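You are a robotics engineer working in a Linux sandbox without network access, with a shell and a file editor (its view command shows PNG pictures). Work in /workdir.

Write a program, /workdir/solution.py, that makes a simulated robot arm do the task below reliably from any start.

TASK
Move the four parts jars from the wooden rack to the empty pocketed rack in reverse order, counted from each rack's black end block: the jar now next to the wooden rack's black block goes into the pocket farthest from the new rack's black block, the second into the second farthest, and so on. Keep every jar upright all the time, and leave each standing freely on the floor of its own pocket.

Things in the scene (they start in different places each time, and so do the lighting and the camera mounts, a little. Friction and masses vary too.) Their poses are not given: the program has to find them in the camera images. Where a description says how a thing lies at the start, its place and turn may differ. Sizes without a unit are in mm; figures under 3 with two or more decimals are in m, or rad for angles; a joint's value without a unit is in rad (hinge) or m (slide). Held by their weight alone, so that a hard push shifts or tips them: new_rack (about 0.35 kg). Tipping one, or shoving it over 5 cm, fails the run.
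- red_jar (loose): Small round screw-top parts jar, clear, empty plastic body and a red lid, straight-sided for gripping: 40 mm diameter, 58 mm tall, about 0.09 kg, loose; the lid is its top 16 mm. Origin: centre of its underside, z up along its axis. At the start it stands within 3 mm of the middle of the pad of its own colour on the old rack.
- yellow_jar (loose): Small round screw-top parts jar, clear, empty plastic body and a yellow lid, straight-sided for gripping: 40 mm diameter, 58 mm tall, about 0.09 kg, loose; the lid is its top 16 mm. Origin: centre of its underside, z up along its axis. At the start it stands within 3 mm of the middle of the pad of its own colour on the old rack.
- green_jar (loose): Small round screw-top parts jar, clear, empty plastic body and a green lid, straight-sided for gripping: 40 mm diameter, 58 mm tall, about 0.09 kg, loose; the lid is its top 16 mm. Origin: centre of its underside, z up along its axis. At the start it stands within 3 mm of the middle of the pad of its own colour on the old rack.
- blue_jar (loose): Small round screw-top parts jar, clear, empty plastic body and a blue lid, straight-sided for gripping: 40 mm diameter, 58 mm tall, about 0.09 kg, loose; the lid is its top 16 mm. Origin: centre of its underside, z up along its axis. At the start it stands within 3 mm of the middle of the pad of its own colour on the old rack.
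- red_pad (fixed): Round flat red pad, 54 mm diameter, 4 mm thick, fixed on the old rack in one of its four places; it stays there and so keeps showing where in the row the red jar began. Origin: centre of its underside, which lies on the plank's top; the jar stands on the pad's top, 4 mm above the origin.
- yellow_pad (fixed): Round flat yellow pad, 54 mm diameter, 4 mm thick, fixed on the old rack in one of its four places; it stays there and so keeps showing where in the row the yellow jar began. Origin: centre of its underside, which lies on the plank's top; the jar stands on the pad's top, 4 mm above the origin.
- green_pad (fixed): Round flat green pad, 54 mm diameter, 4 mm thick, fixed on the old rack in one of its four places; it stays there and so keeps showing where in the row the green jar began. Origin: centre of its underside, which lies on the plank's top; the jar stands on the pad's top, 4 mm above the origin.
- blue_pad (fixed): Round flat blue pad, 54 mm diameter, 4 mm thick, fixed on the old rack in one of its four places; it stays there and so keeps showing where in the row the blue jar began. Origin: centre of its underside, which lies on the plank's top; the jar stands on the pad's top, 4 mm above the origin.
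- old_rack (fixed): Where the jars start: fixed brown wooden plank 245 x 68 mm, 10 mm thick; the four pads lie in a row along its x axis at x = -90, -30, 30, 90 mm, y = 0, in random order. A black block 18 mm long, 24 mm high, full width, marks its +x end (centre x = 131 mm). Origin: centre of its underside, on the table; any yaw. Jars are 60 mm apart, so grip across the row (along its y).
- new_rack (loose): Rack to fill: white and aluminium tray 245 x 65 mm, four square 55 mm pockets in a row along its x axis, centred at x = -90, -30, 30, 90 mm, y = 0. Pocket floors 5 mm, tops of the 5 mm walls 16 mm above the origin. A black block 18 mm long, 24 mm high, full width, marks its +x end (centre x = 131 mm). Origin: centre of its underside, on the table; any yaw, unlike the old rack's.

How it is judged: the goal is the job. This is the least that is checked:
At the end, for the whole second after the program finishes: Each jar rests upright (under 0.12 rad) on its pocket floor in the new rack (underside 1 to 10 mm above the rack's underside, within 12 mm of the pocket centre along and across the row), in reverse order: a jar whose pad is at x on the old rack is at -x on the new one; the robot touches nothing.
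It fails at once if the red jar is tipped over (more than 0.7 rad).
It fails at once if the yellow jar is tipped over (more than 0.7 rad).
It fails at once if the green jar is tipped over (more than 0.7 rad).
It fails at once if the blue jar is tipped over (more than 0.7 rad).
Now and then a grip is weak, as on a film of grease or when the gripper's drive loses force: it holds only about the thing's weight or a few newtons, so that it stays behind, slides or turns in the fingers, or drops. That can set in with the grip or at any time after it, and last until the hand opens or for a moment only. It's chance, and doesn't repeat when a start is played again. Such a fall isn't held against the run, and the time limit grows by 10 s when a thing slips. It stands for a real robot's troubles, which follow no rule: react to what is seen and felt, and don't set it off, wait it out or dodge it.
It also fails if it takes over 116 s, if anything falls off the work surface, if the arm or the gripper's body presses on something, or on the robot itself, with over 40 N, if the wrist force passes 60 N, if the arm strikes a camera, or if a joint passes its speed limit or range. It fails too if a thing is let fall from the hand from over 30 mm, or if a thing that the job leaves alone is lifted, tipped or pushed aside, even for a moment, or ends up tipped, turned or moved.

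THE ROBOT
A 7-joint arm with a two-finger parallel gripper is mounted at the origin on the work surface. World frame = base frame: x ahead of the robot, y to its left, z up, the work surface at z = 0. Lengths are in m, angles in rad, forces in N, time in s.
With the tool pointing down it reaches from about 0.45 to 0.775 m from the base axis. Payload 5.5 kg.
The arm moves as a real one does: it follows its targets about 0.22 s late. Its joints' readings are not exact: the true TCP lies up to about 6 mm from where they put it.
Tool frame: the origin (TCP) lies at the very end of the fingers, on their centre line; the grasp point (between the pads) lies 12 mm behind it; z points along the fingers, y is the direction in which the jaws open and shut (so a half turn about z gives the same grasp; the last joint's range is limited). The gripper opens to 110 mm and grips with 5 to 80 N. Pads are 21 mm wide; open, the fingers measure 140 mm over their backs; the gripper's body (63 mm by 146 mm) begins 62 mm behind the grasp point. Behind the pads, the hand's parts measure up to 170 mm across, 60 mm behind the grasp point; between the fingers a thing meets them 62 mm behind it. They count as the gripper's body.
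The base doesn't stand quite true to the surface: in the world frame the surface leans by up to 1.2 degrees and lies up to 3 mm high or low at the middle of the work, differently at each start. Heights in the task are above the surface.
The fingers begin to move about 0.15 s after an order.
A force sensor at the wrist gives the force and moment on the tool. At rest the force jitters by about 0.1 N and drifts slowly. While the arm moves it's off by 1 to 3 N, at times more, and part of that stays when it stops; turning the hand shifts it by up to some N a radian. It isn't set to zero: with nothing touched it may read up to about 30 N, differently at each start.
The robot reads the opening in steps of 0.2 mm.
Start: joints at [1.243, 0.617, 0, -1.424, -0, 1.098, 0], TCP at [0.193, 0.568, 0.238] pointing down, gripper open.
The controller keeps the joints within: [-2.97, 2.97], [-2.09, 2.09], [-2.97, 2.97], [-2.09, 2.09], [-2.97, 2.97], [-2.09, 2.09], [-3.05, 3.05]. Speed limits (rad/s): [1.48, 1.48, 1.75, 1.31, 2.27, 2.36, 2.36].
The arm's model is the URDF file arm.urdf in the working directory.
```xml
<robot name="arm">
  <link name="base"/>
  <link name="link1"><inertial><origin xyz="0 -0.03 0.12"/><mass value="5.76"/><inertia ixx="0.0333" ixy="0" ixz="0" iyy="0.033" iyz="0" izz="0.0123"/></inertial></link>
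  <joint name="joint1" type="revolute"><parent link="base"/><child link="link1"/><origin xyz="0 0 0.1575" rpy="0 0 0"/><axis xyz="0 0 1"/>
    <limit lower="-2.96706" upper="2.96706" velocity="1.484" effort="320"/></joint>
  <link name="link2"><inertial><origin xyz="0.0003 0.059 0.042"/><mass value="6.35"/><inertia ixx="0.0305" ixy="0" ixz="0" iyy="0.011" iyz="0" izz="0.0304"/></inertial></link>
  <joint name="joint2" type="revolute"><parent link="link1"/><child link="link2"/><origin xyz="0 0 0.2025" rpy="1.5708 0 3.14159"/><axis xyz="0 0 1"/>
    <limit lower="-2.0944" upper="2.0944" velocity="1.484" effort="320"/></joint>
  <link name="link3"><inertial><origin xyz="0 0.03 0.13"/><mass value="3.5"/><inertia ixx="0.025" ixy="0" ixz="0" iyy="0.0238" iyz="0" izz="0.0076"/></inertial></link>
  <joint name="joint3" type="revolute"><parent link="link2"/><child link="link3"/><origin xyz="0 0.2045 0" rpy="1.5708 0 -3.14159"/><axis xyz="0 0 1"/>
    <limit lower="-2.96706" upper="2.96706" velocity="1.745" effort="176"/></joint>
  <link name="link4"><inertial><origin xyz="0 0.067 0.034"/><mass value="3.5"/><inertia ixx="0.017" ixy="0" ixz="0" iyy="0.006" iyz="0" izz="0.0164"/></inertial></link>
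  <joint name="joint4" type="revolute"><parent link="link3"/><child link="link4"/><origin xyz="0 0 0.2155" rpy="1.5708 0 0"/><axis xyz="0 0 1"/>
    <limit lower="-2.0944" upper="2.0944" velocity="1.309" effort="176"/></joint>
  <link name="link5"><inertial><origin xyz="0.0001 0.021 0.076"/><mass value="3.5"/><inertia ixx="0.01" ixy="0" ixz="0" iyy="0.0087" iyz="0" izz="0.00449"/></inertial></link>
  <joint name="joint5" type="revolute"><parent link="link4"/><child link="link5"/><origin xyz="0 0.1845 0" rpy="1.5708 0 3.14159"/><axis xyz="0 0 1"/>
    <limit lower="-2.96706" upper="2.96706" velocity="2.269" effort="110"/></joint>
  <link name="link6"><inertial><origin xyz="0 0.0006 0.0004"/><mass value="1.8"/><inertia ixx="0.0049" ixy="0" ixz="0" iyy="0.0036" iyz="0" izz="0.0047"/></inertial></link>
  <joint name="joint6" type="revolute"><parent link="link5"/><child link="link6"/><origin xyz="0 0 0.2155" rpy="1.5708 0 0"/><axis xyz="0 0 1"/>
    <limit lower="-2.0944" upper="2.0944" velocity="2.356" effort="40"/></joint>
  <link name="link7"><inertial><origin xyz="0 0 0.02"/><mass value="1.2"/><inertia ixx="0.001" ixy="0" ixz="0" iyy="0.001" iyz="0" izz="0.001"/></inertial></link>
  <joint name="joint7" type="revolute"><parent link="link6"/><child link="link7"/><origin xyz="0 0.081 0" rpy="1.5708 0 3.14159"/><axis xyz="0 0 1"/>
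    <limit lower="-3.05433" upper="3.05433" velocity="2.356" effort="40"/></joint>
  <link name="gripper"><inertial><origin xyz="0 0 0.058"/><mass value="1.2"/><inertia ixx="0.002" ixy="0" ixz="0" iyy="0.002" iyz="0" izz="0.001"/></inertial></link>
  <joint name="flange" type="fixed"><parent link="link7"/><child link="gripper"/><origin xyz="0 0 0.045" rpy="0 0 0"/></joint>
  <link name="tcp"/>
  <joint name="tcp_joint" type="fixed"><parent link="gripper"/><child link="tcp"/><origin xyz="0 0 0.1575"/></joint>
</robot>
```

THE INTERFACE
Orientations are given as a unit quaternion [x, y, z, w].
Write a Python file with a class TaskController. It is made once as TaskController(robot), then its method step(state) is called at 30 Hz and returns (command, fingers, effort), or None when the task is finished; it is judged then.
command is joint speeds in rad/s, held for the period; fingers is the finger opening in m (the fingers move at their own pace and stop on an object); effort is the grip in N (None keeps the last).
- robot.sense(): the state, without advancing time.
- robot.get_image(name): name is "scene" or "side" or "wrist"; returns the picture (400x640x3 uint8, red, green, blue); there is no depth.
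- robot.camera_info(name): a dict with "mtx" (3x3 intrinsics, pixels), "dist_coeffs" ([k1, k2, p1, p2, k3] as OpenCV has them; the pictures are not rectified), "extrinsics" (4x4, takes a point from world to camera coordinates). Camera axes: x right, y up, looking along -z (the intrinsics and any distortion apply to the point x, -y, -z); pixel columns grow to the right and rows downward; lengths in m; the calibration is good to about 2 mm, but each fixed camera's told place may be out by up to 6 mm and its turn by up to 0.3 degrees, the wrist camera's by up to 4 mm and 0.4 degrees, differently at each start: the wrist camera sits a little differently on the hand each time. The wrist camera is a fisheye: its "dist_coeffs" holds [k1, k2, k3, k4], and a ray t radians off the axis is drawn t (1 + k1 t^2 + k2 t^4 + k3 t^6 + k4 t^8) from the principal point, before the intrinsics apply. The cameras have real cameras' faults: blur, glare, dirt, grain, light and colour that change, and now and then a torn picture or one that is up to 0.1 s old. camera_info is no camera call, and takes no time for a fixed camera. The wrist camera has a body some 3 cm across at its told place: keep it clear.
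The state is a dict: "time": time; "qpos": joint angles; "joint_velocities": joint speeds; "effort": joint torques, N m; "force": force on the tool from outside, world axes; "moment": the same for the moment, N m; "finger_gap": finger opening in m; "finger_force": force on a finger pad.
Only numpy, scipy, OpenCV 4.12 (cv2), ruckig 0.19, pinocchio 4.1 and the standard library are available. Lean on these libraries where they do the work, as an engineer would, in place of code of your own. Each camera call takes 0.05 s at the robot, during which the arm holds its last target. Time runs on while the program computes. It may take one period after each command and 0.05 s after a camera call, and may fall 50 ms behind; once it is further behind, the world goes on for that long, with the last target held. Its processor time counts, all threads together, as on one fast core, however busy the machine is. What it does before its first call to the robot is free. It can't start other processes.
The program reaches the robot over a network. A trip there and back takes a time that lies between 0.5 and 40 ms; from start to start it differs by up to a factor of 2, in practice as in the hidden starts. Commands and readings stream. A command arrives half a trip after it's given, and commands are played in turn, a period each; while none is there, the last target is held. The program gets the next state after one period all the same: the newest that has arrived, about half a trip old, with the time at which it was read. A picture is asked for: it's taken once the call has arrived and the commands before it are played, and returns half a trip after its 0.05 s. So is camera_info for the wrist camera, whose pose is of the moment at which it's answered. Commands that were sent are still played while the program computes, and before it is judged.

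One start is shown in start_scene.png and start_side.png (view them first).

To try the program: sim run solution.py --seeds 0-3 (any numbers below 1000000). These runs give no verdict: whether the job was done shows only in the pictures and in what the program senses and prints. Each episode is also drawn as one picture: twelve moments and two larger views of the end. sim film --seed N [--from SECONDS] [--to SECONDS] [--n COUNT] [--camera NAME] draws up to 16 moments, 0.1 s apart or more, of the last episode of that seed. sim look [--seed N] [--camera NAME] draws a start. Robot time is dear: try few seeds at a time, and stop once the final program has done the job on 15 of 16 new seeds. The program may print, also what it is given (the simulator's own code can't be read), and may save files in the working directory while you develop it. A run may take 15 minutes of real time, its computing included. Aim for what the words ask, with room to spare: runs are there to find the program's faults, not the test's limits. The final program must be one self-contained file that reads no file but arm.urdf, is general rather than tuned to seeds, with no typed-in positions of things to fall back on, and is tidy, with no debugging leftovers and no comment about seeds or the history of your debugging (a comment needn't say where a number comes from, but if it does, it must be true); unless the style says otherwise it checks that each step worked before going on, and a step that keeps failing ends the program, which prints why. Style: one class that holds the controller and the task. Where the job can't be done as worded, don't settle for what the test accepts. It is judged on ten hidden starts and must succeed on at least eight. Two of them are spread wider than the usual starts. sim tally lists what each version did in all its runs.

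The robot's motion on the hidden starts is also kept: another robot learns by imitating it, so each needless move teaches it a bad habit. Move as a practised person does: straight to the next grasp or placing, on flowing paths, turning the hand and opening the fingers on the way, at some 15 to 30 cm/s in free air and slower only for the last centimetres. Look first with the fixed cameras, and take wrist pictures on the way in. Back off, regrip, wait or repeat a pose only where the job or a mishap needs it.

```bash
cd /workdir; ls -la; sim --help; nproc; python --version
```

View /workdir/start_scene.png

View /workdir/start_side.png

```text
total 628
drwxr-xr-x  3 agent agent   4096 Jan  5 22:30 .
drwxr-xr-x 23 root  root    4096 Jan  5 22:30 ..
-rw-r--r--  1 agent agent   3287 Jan  1  1970 arm.urdf
drwxr-xr-x  2 agent agent   4096 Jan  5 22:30 pics
-rw-r--r--  1 agent agent 320021 Jan  1  1970 start_scene.png
-rw-r--r--  1 agent agent 299086 Jan  1  1970 start_side.png
usage: sim [-h] {run,look,film,tally} ...

positional arguments:
  {run,look,film,tally}

options:
  -h, --help            show this help message and exit
4
Python 3.13.15
```

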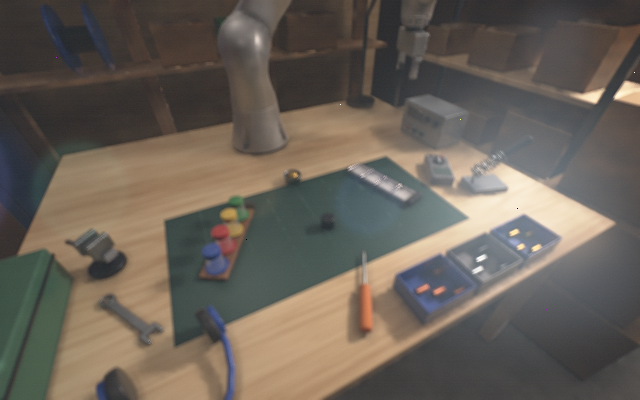

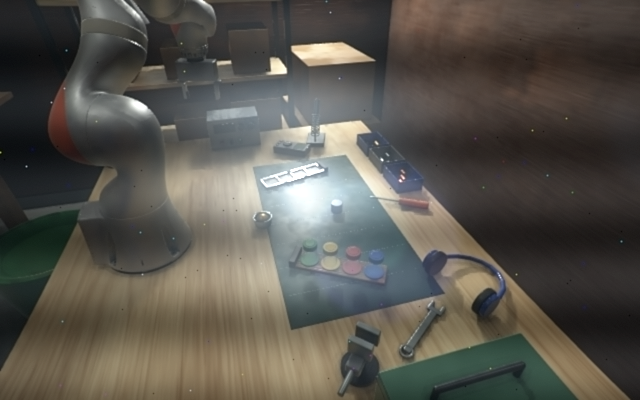

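```bash
cd /workdir; for c in run look film tally; do sim $c --help; done; ls pics; sim tally; python -c "import matplotlib" ; pip list 2>/dev/null
```

```bash
cd /workdir; time sim look --seed 1; ls pics
```

```text
usage: sim run [-h] [--seeds SEEDS] [--film] program

positional arguments:
  program

options:
  -h, --help     show this help message and exit
  --seeds SEEDS
  --film
usage: sim look [-h] [--seed SEED] [--camera CAMERA]

options:
  -h, --help       show this help message and exit
  --seed SEED
  --camera CAMERA
usage: sim film [-h] [--seed SEED] [--from START] [--to STOP] [--n N]
                [--camera CAMERA]

options:
  -h, --help       show this help message and exit
  --seed SEED
  --from START
  --to STOP
  --n N
  --camera CAMERA
usage: sim tally [-h] [program]

positional arguments:
  program

options:
  -h, --help  show this help message and exit
no runs yet
Traceback (most recent call last):
  File "<string>", line 1, in <module>
    import matplotlib
ModuleNotFoundError: No module named 'matplotlib'
```

```text
picture: /workdir/pics/look_1.png
look_1.png

real	0m2.490s
user	0m0.027s
sys	0m0.004s
```

View /workdir/pics/look_1.png

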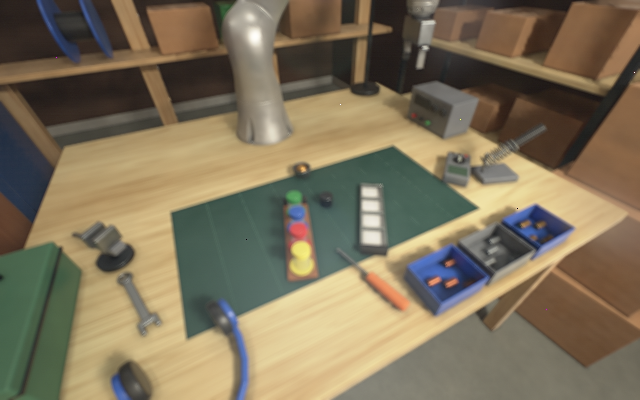

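```bash
cd /workdir; mkdir -p data dev; cat > dev/probe.py <<'E'
import numpy as np, pickle, os, time
class TaskController:
    def __init__(s, robot):
        s.r=robot
    def step(s, st):
        d={'state':st}
        for n in ('scene','side','wrist'):
            d[n]=[s.r.get_image(n) for _ in range(3 if n!='wrist' else 1)]
            d[n+'_info']=s.r.camera_info(n)
        np.set_printoptions(precision=4,suppress=True)
        key='%.5f'%np.array(d['scene_info']['extrinsics'])[0,3]
        print('KEY',key, s.r.sense()['time'])
        pickle.dump(d,open('/workdir/data/p_%s.pkl'%key,'wb'))
        return None
E
time sim run dev/probe.py --seeds 0-3; ls data pics
python - <<'E'
import pickle,glob,numpy as np
np.set_printoptions(precision=4,suppress=True)
for f in glob.glob('/workdir/data/*.pkl')[:2]:
    d=pickle.load(open(f,'rb'))
    print(d['state'])
    for n in ('scene','side','wrist'):
        i=d[n+'_info'];print(n,i); print(np.linalg.inv(i['extrinsics']))
E
```

```text
seed 0: ran (1.77 s)
  peaks (forces smoothed over 0.04 s; joint_speed as a share of its limit): {'wrist_N': 0.04, 'joint_speed': 0.0}
  printed:
    KEY -0.21898 0.4583
seed 1: ran (1.74 s)
  peaks (forces smoothed over 0.04 s; joint_speed as a share of its limit): {'wrist_N': 0.03, 'joint_speed': 0.0}
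  printed:
    KEY -0.23237 0.4417
seed 2: ran (1.72 s)
  peaks (forces smoothed over 0.04 s; joint_speed as a share of its limit): {'wrist_N': 0.05, 'joint_speed': 0.0}
  printed:
    KEY -0.24787 0.425
seed 3: ran (1.72 s)
  peaks (forces smoothed over 0.04 s; joint_speed as a share of its limit): {'wrist_N': 0.04, 'joint_speed': 0.0}
  printed:
    KEY -0.21421 0.425
4 run
data:
p_-0.21421.pkl
p_-0.21898.pkl
p_-0.23237.pkl
p_-0.24787.pkl

pics:
look_1.png
{'time': 0.0, 'qpos': array([ 1.243 ,  0.6173,  0.    , -1.4244, -0.    ,  1.0983,  0.    ]), 'joint_velocities': array([-0.0012, -0.0001, -0.001 ,  0.0002,  0.0002,  0.0017, -0.    ]), 'effort': array([ -0.2609, -60.7245,  -0.5668,  24.5536,  -0.633 ,   0.0127,
         0.0057]), 'force': array([  4.0651,   7.7132, -12.9132]), 'moment': array([ 0.3257, -0.0385,  0.0764]), 'finger_force': 0.0, 'finger_gap': 0.110532}
scene {'mtx': array([[275.2222,   0.    , 319.5   ],
       [  0.    , 275.2222, 199.5   ],
       [  0.    ,   0.    ,   1.    ]]), 'dist_coeffs': array([-0.0033,  0.0014,  0.    ,  0.    ,  0.    ]), 'extrinsics': array([[ 0.4336,  0.901 ,  0.0157, -0.219 ],
       [-0.5661,  0.2588,  0.7827,  0.2609],
       [ 0.7011, -0.3483,  0.6222, -1.1951],
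       [ 0.    ,  0.    ,  0.    ,  1.    ]])}
[[ 0.4336 -0.5661  0.7011  1.0806]
 [ 0.901   0.2588 -0.3483 -0.2864]
 [ 0.0157  0.7827  0.6222  0.5428]
 [ 0.      0.      0.      1.    ]]
side {'mtx': array([[355.3556,   0.    , 319.5   ],
       [  0.    , 355.3556, 199.5   ],
       [  0.    ,   0.    ,   1.    ]]), 'dist_coeffs': array([-0.05,  0.06,  0.  ,  0.  ,  0.  ]), 'extrinsics': array([[ 0.9605, -0.2777, -0.0161, -0.5017],
       [ 0.1692,  0.5375,  0.8261, -0.1235],
       [-0.2208, -0.7962,  0.5633, -1.0675],
       [ 0.    ,  0.    ,  0.    ,  1.    ]])}
[[ 0.9605  0.1692 -0.2208  0.2672]
 [-0.2777  0.5375 -0.7962 -0.9229]
 [-0.0161  0.8261  0.5633  0.6953]
 [ 0.      0.      0.      1.    ]]
wrist {'mtx': array([[419.3,   0. , 319.5],
       [  0. , 419. , 199.5],
       [  0. ,   0. ,   1. ]]), 'dist_coeffs': array([-0.012,  0.   ,  0.   ,  0.   ]), 'extrinsics': array([[ 0.9469, -0.3216, -0.0004, -0.0105],
       [ 0.3051,  0.8988, -0.3148, -0.5279],
       [ 0.1016,  0.2979,  0.9492, -0.5712],
       [ 0.    ,  0.    ,  0.    ,  1.    ]])}
[[ 0.9469  0.3051  0.1016  0.229 ]
 [-0.3216  0.8988  0.2979  0.6413]
 [-0.0004 -0.3148  0.9492  0.376 ]
 [ 0.      0.      0.      1.    ]]
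{'time': 0.0, 'qpos': array([ 1.243 ,  0.6173,  0.    , -1.4244,  0.    ,  1.0983, -0.    ]), 'joint_velocities': array([-0.001 , -0.0002,  0.0014,  0.0011,  0.0006,  0.0016,  0.0005]), 'effort': array([ -0.9556, -60.1458,  -0.8913,  24.8278,  -0.6675,  -0.0419,
         0.0057]), 'force': array([ 1.121 , -7.4244, -3.3318]), 'moment': array([ 0.0127, -0.0501,  0.0892]), 'finger_force': 0.0, 'finger_gap': 0.110532}
scene {'mtx': array([[275.2222,   0.    , 319.5   ],
       [  0.    , 275.2222, 199.5   ],
       [  0.    ,   0.    ,   1.    ]]), 'dist_coeffs': array([-0.0033,  0.0014,  0.    ,  0.    ,  0.    ]), 'extrinsics': array([[ 0.444 ,  0.8957, -0.0228, -0.2324],
       [-0.5765,  0.305 ,  0.7581,  0.2922],
       [ 0.686 , -0.3234,  0.6518, -1.1689],
       [ 0.    ,  0.    ,  0.    ,  1.    ]])}
[[ 0.444  -0.5765  0.686   1.0735]
 [ 0.8957  0.305  -0.3234 -0.259 ]
 [-0.0228  0.7581  0.6518  0.5351]
 [ 0.      0.      0.      1.    ]]
side {'mtx': array([[355.3556,   0.    , 319.5   ],
       [  0.    , 355.3556, 199.5   ],
       [  0.    ,   0.    ,   1.    ]]), 'dist_coeffs': array([-0.05,  0.06,  0.  ,  0.  ,  0.  ]), 'extrinsics': array([[ 0.9703, -0.241 , -0.0225, -0.4913],
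       [ 0.1547,  0.5461,  0.8233, -0.124 ],
       [-0.1861, -0.8023,  0.5671, -1.0797],
       [ 0.    ,  0.    ,  0.    ,  1.    ]])}
[[ 0.9703  0.1547 -0.1861  0.295 ]
 [-0.241   0.5461 -0.8023 -0.917 ]
 [-0.0225  0.8233  0.5671  0.7033]
 [ 0.      0.      0.      1.    ]]
wrist {'mtx': array([[419.3,   0. , 319.5],
       [  0. , 419. , 199.5],
       [  0. ,   0. ,   1. ]]), 'dist_coeffs': array([-0.012,  0.   ,  0.   ,  0.   ]), 'extrinsics': array([[ 0.9469, -0.3216, -0.0004, -0.0105],
       [ 0.3051,  0.8988, -0.3148, -0.5279],
       [ 0.1016,  0.2979,  0.9492, -0.5712],
       [ 0.    ,  0.    ,  0.    ,  1.    ]])}
[[ 0.9469  0.3051  0.1016  0.229 ]
 [-0.3216  0.8988  0.2979  0.6413]
 [-0.0004 -0.3148  0.9492  0.376 ]
 [ 0.      0.      0.      1.    ]]

real	0m8.650s
user	0m0.043s
sys	0m0.007s
```

```bash
cd /workdir; mv data/p_-0.21898.pkl data/s0.pkl; mv data/p_-0.23237.pkl data/s1.pkl; mv data/p_-0.24787.pkl data/s2.pkl; mv data/p_-0.21421.pkl data/s3.pkl
sim run dev/probe.py --seeds 4-29 > log.txt; python - <<'E'
import re,os
t=open('log.txt').read()
for s,k in re.findall(r'seed (\d+):.*?KEY (\S+)',t,re.S): os.rename(f'data/p_{k}.pkl',f'data/s{s}.pkl')
E
cat > dev/common.py <<'E'
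import pickle,numpy as np,cv2
np.set_printoptions(precision=4,suppress=True,linewidth=160)
def load(s): return pickle.load(open(f'/workdir/data/s{s}.pkl','rb'))
def proj(info,P):
    E=np.array(info['extrinsics']);c=(P.reshape(-1,3)@E[:3,:3].T+E[:3,3])*[1,-1,-1]
    return cv2.projectPoints(c,np.zeros(3),np.zeros(3),info['mtx'],info['dist_coeffs'])[0].reshape(P.shape[:-1]+(2,))
def ortho(img,info,z,res=0.002):
    xs=np.arange(0.3,0.9,res);ys=np.arange(-0.5,0.5,res)
    X,Y=np.meshgrid(xs,ys,indexing='ij');uv=proj(info,np.stack([X,Y,X*0+z],-1)).astype(np.float32)
    return cv2.remap(img,uv[...,0],uv[...,1],cv2.INTER_CUBIC)
E
cd dev; python - <<'E'
from common import *
for k in range(3):
    rows=[]
    for s in range(k*10,k*10+10):
        d=load(s);r=np.hstack([ortho(d[n][0],d[n+'_info'],0.01) for n in('scene','side')]);cv2.putText(r,str(s),(5,20),0,0.7,(255,255,255),2);rows.append(r)
    cv2.imwrite(f'../pics/o{k}.png',np.hstack([np.vstack(rows[:5]),np.vstack(rows[5:])])[...,::-1])
E
```

View /workdir/pics/o0.png

View /workdir/pics/o1.png

View /workdir/pics/o2.png

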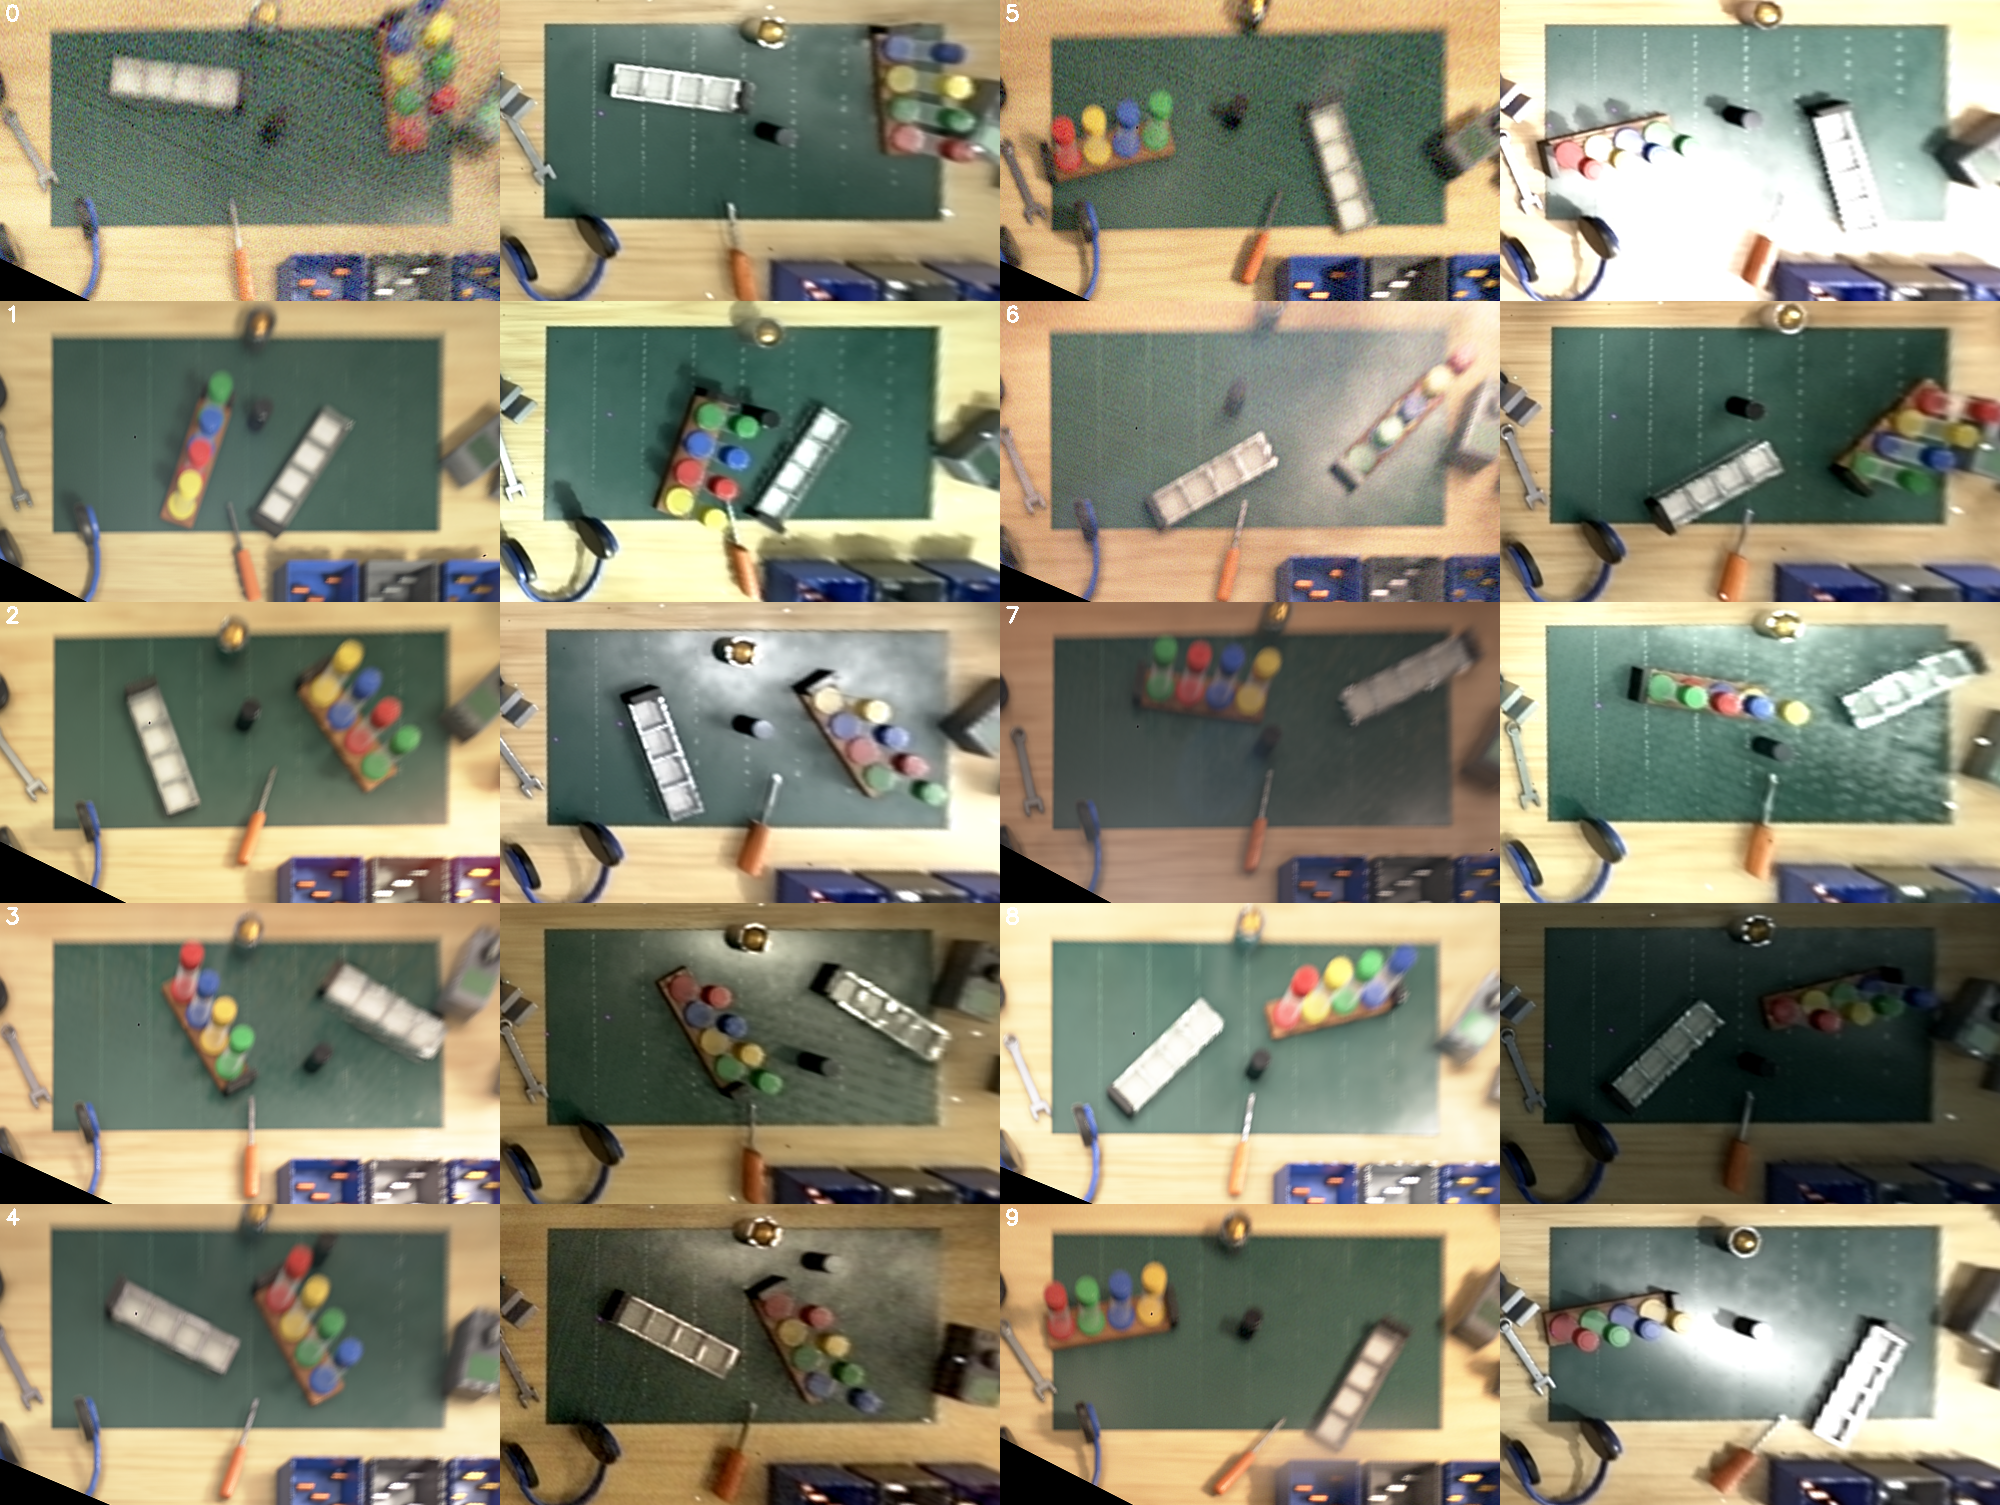

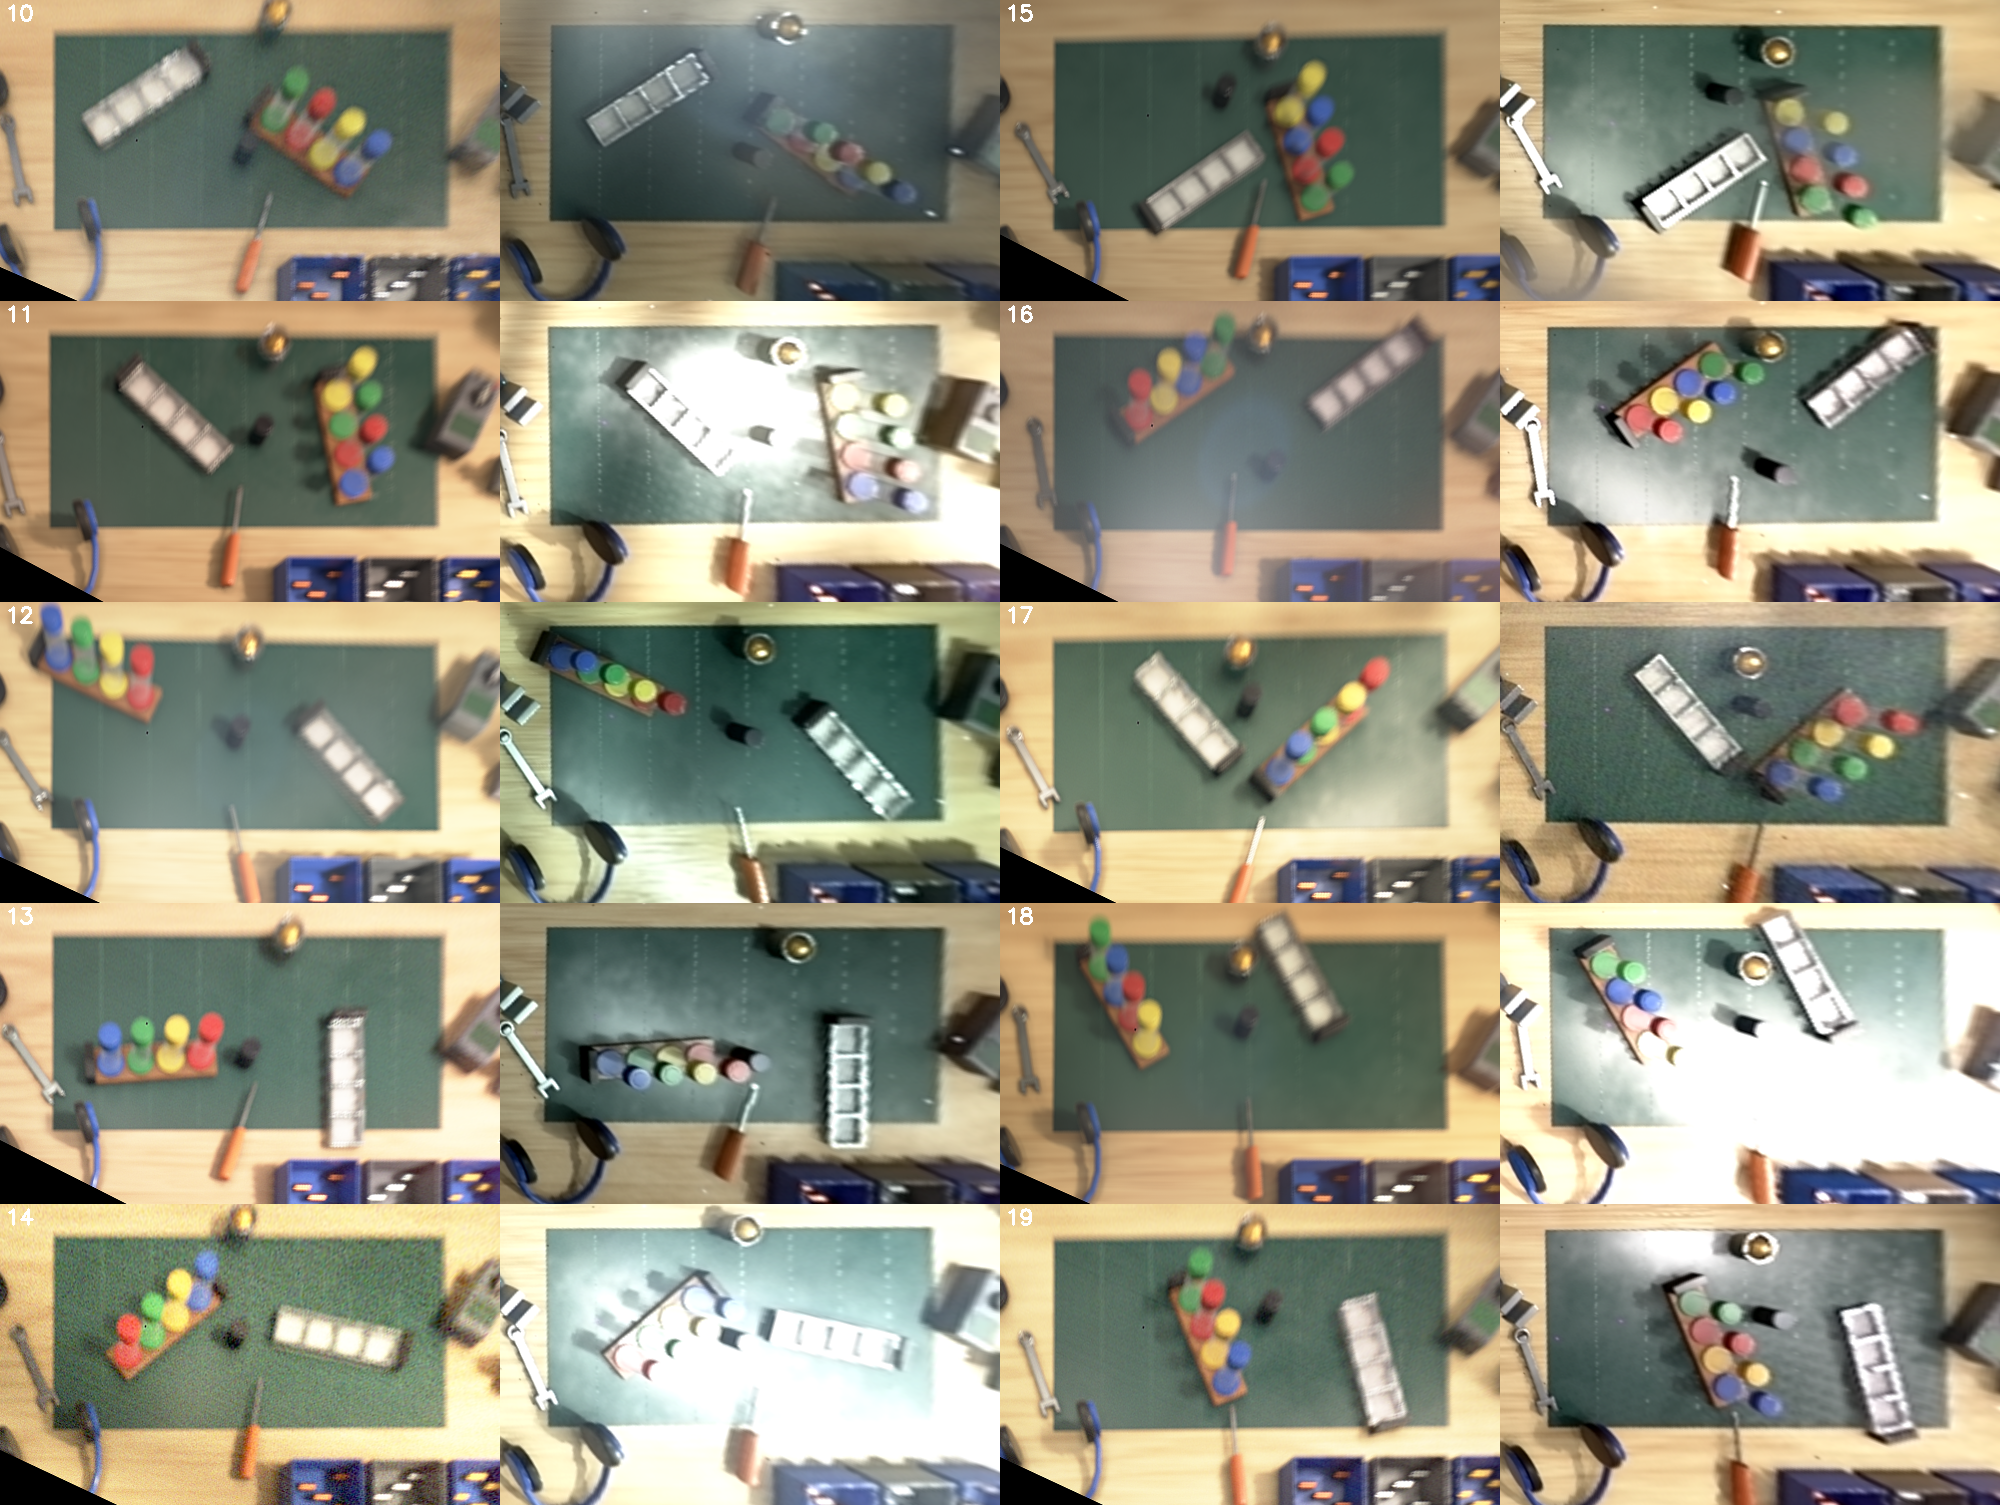

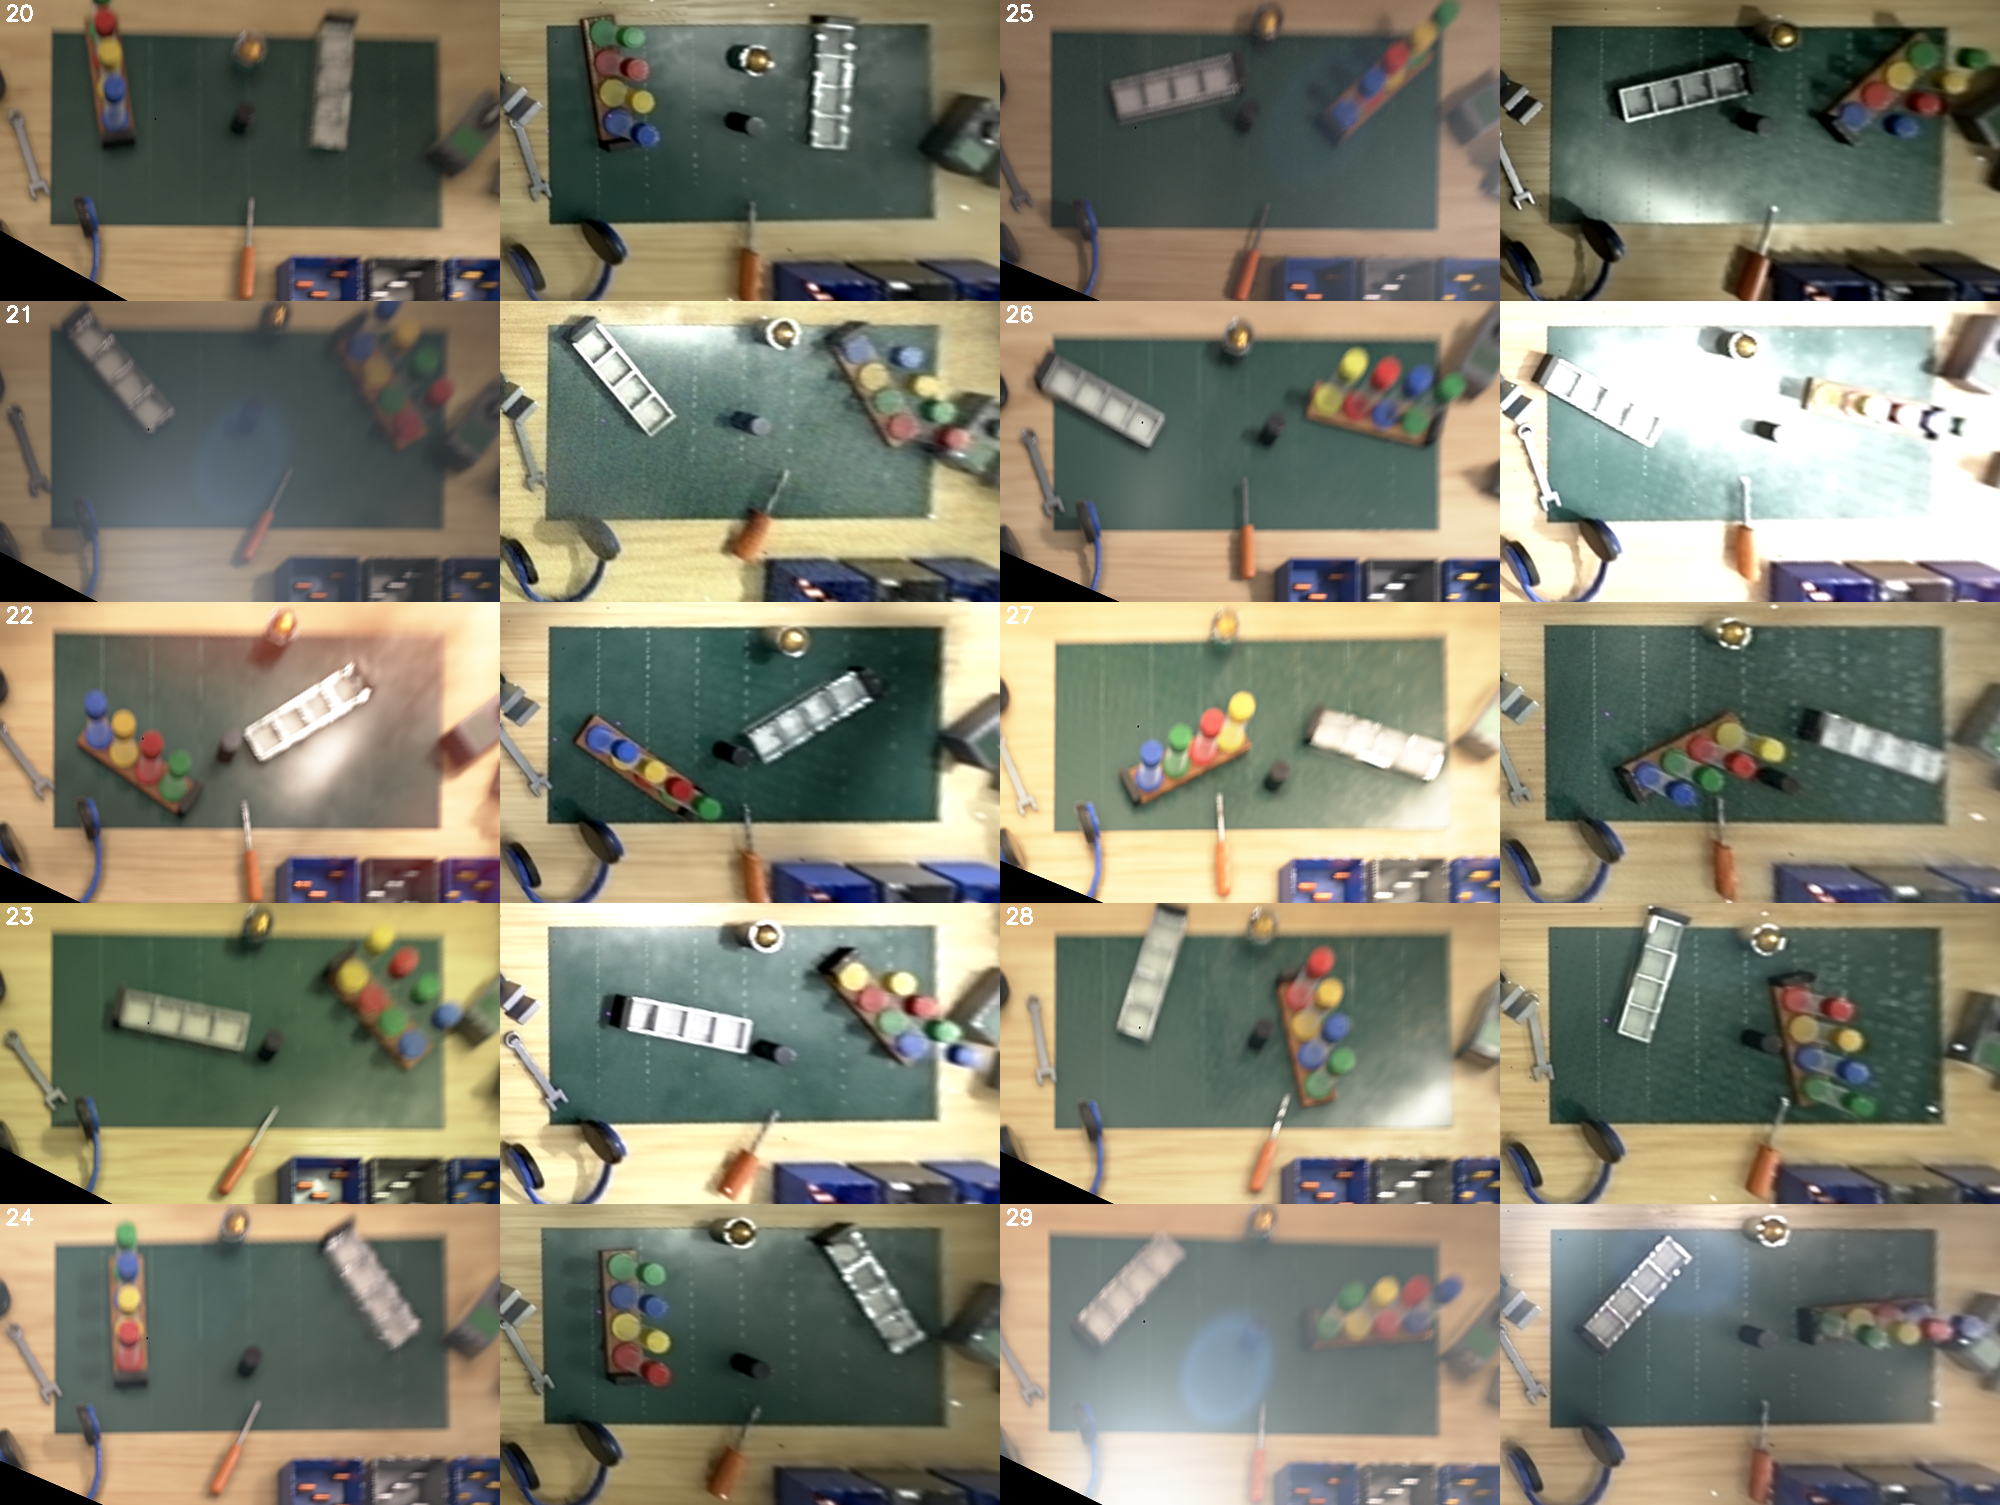

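```bash
cd /workdir/dev; python - <<'E'
from common import *
ims=[load(s)['wrist'][0] for s in range(6)]
a=np.vstack([np.hstack(ims[:3]),np.hstack(ims[3:])])
d=load(4); c=cv2.resize(d['side'][0][0:130,120:328],None,fx=640/208,fy=400/130,interpolation=cv2.INTER_CUBIC)
c2=cv2.resize(d['side'][0][150:300,200:440],(640,400),interpolation=cv2.INTER_CUBIC)
c3=cv2.resize(d['scene'][0][130:280,190:430],(640,400),interpolation=cv2.INTER_CUBIC)
cv2.imwrite('../pics/a.png',np.vstack([a,np.hstack([c,c2,c3])])[...,::-1])
E
```

View /workdir/pics/a.png

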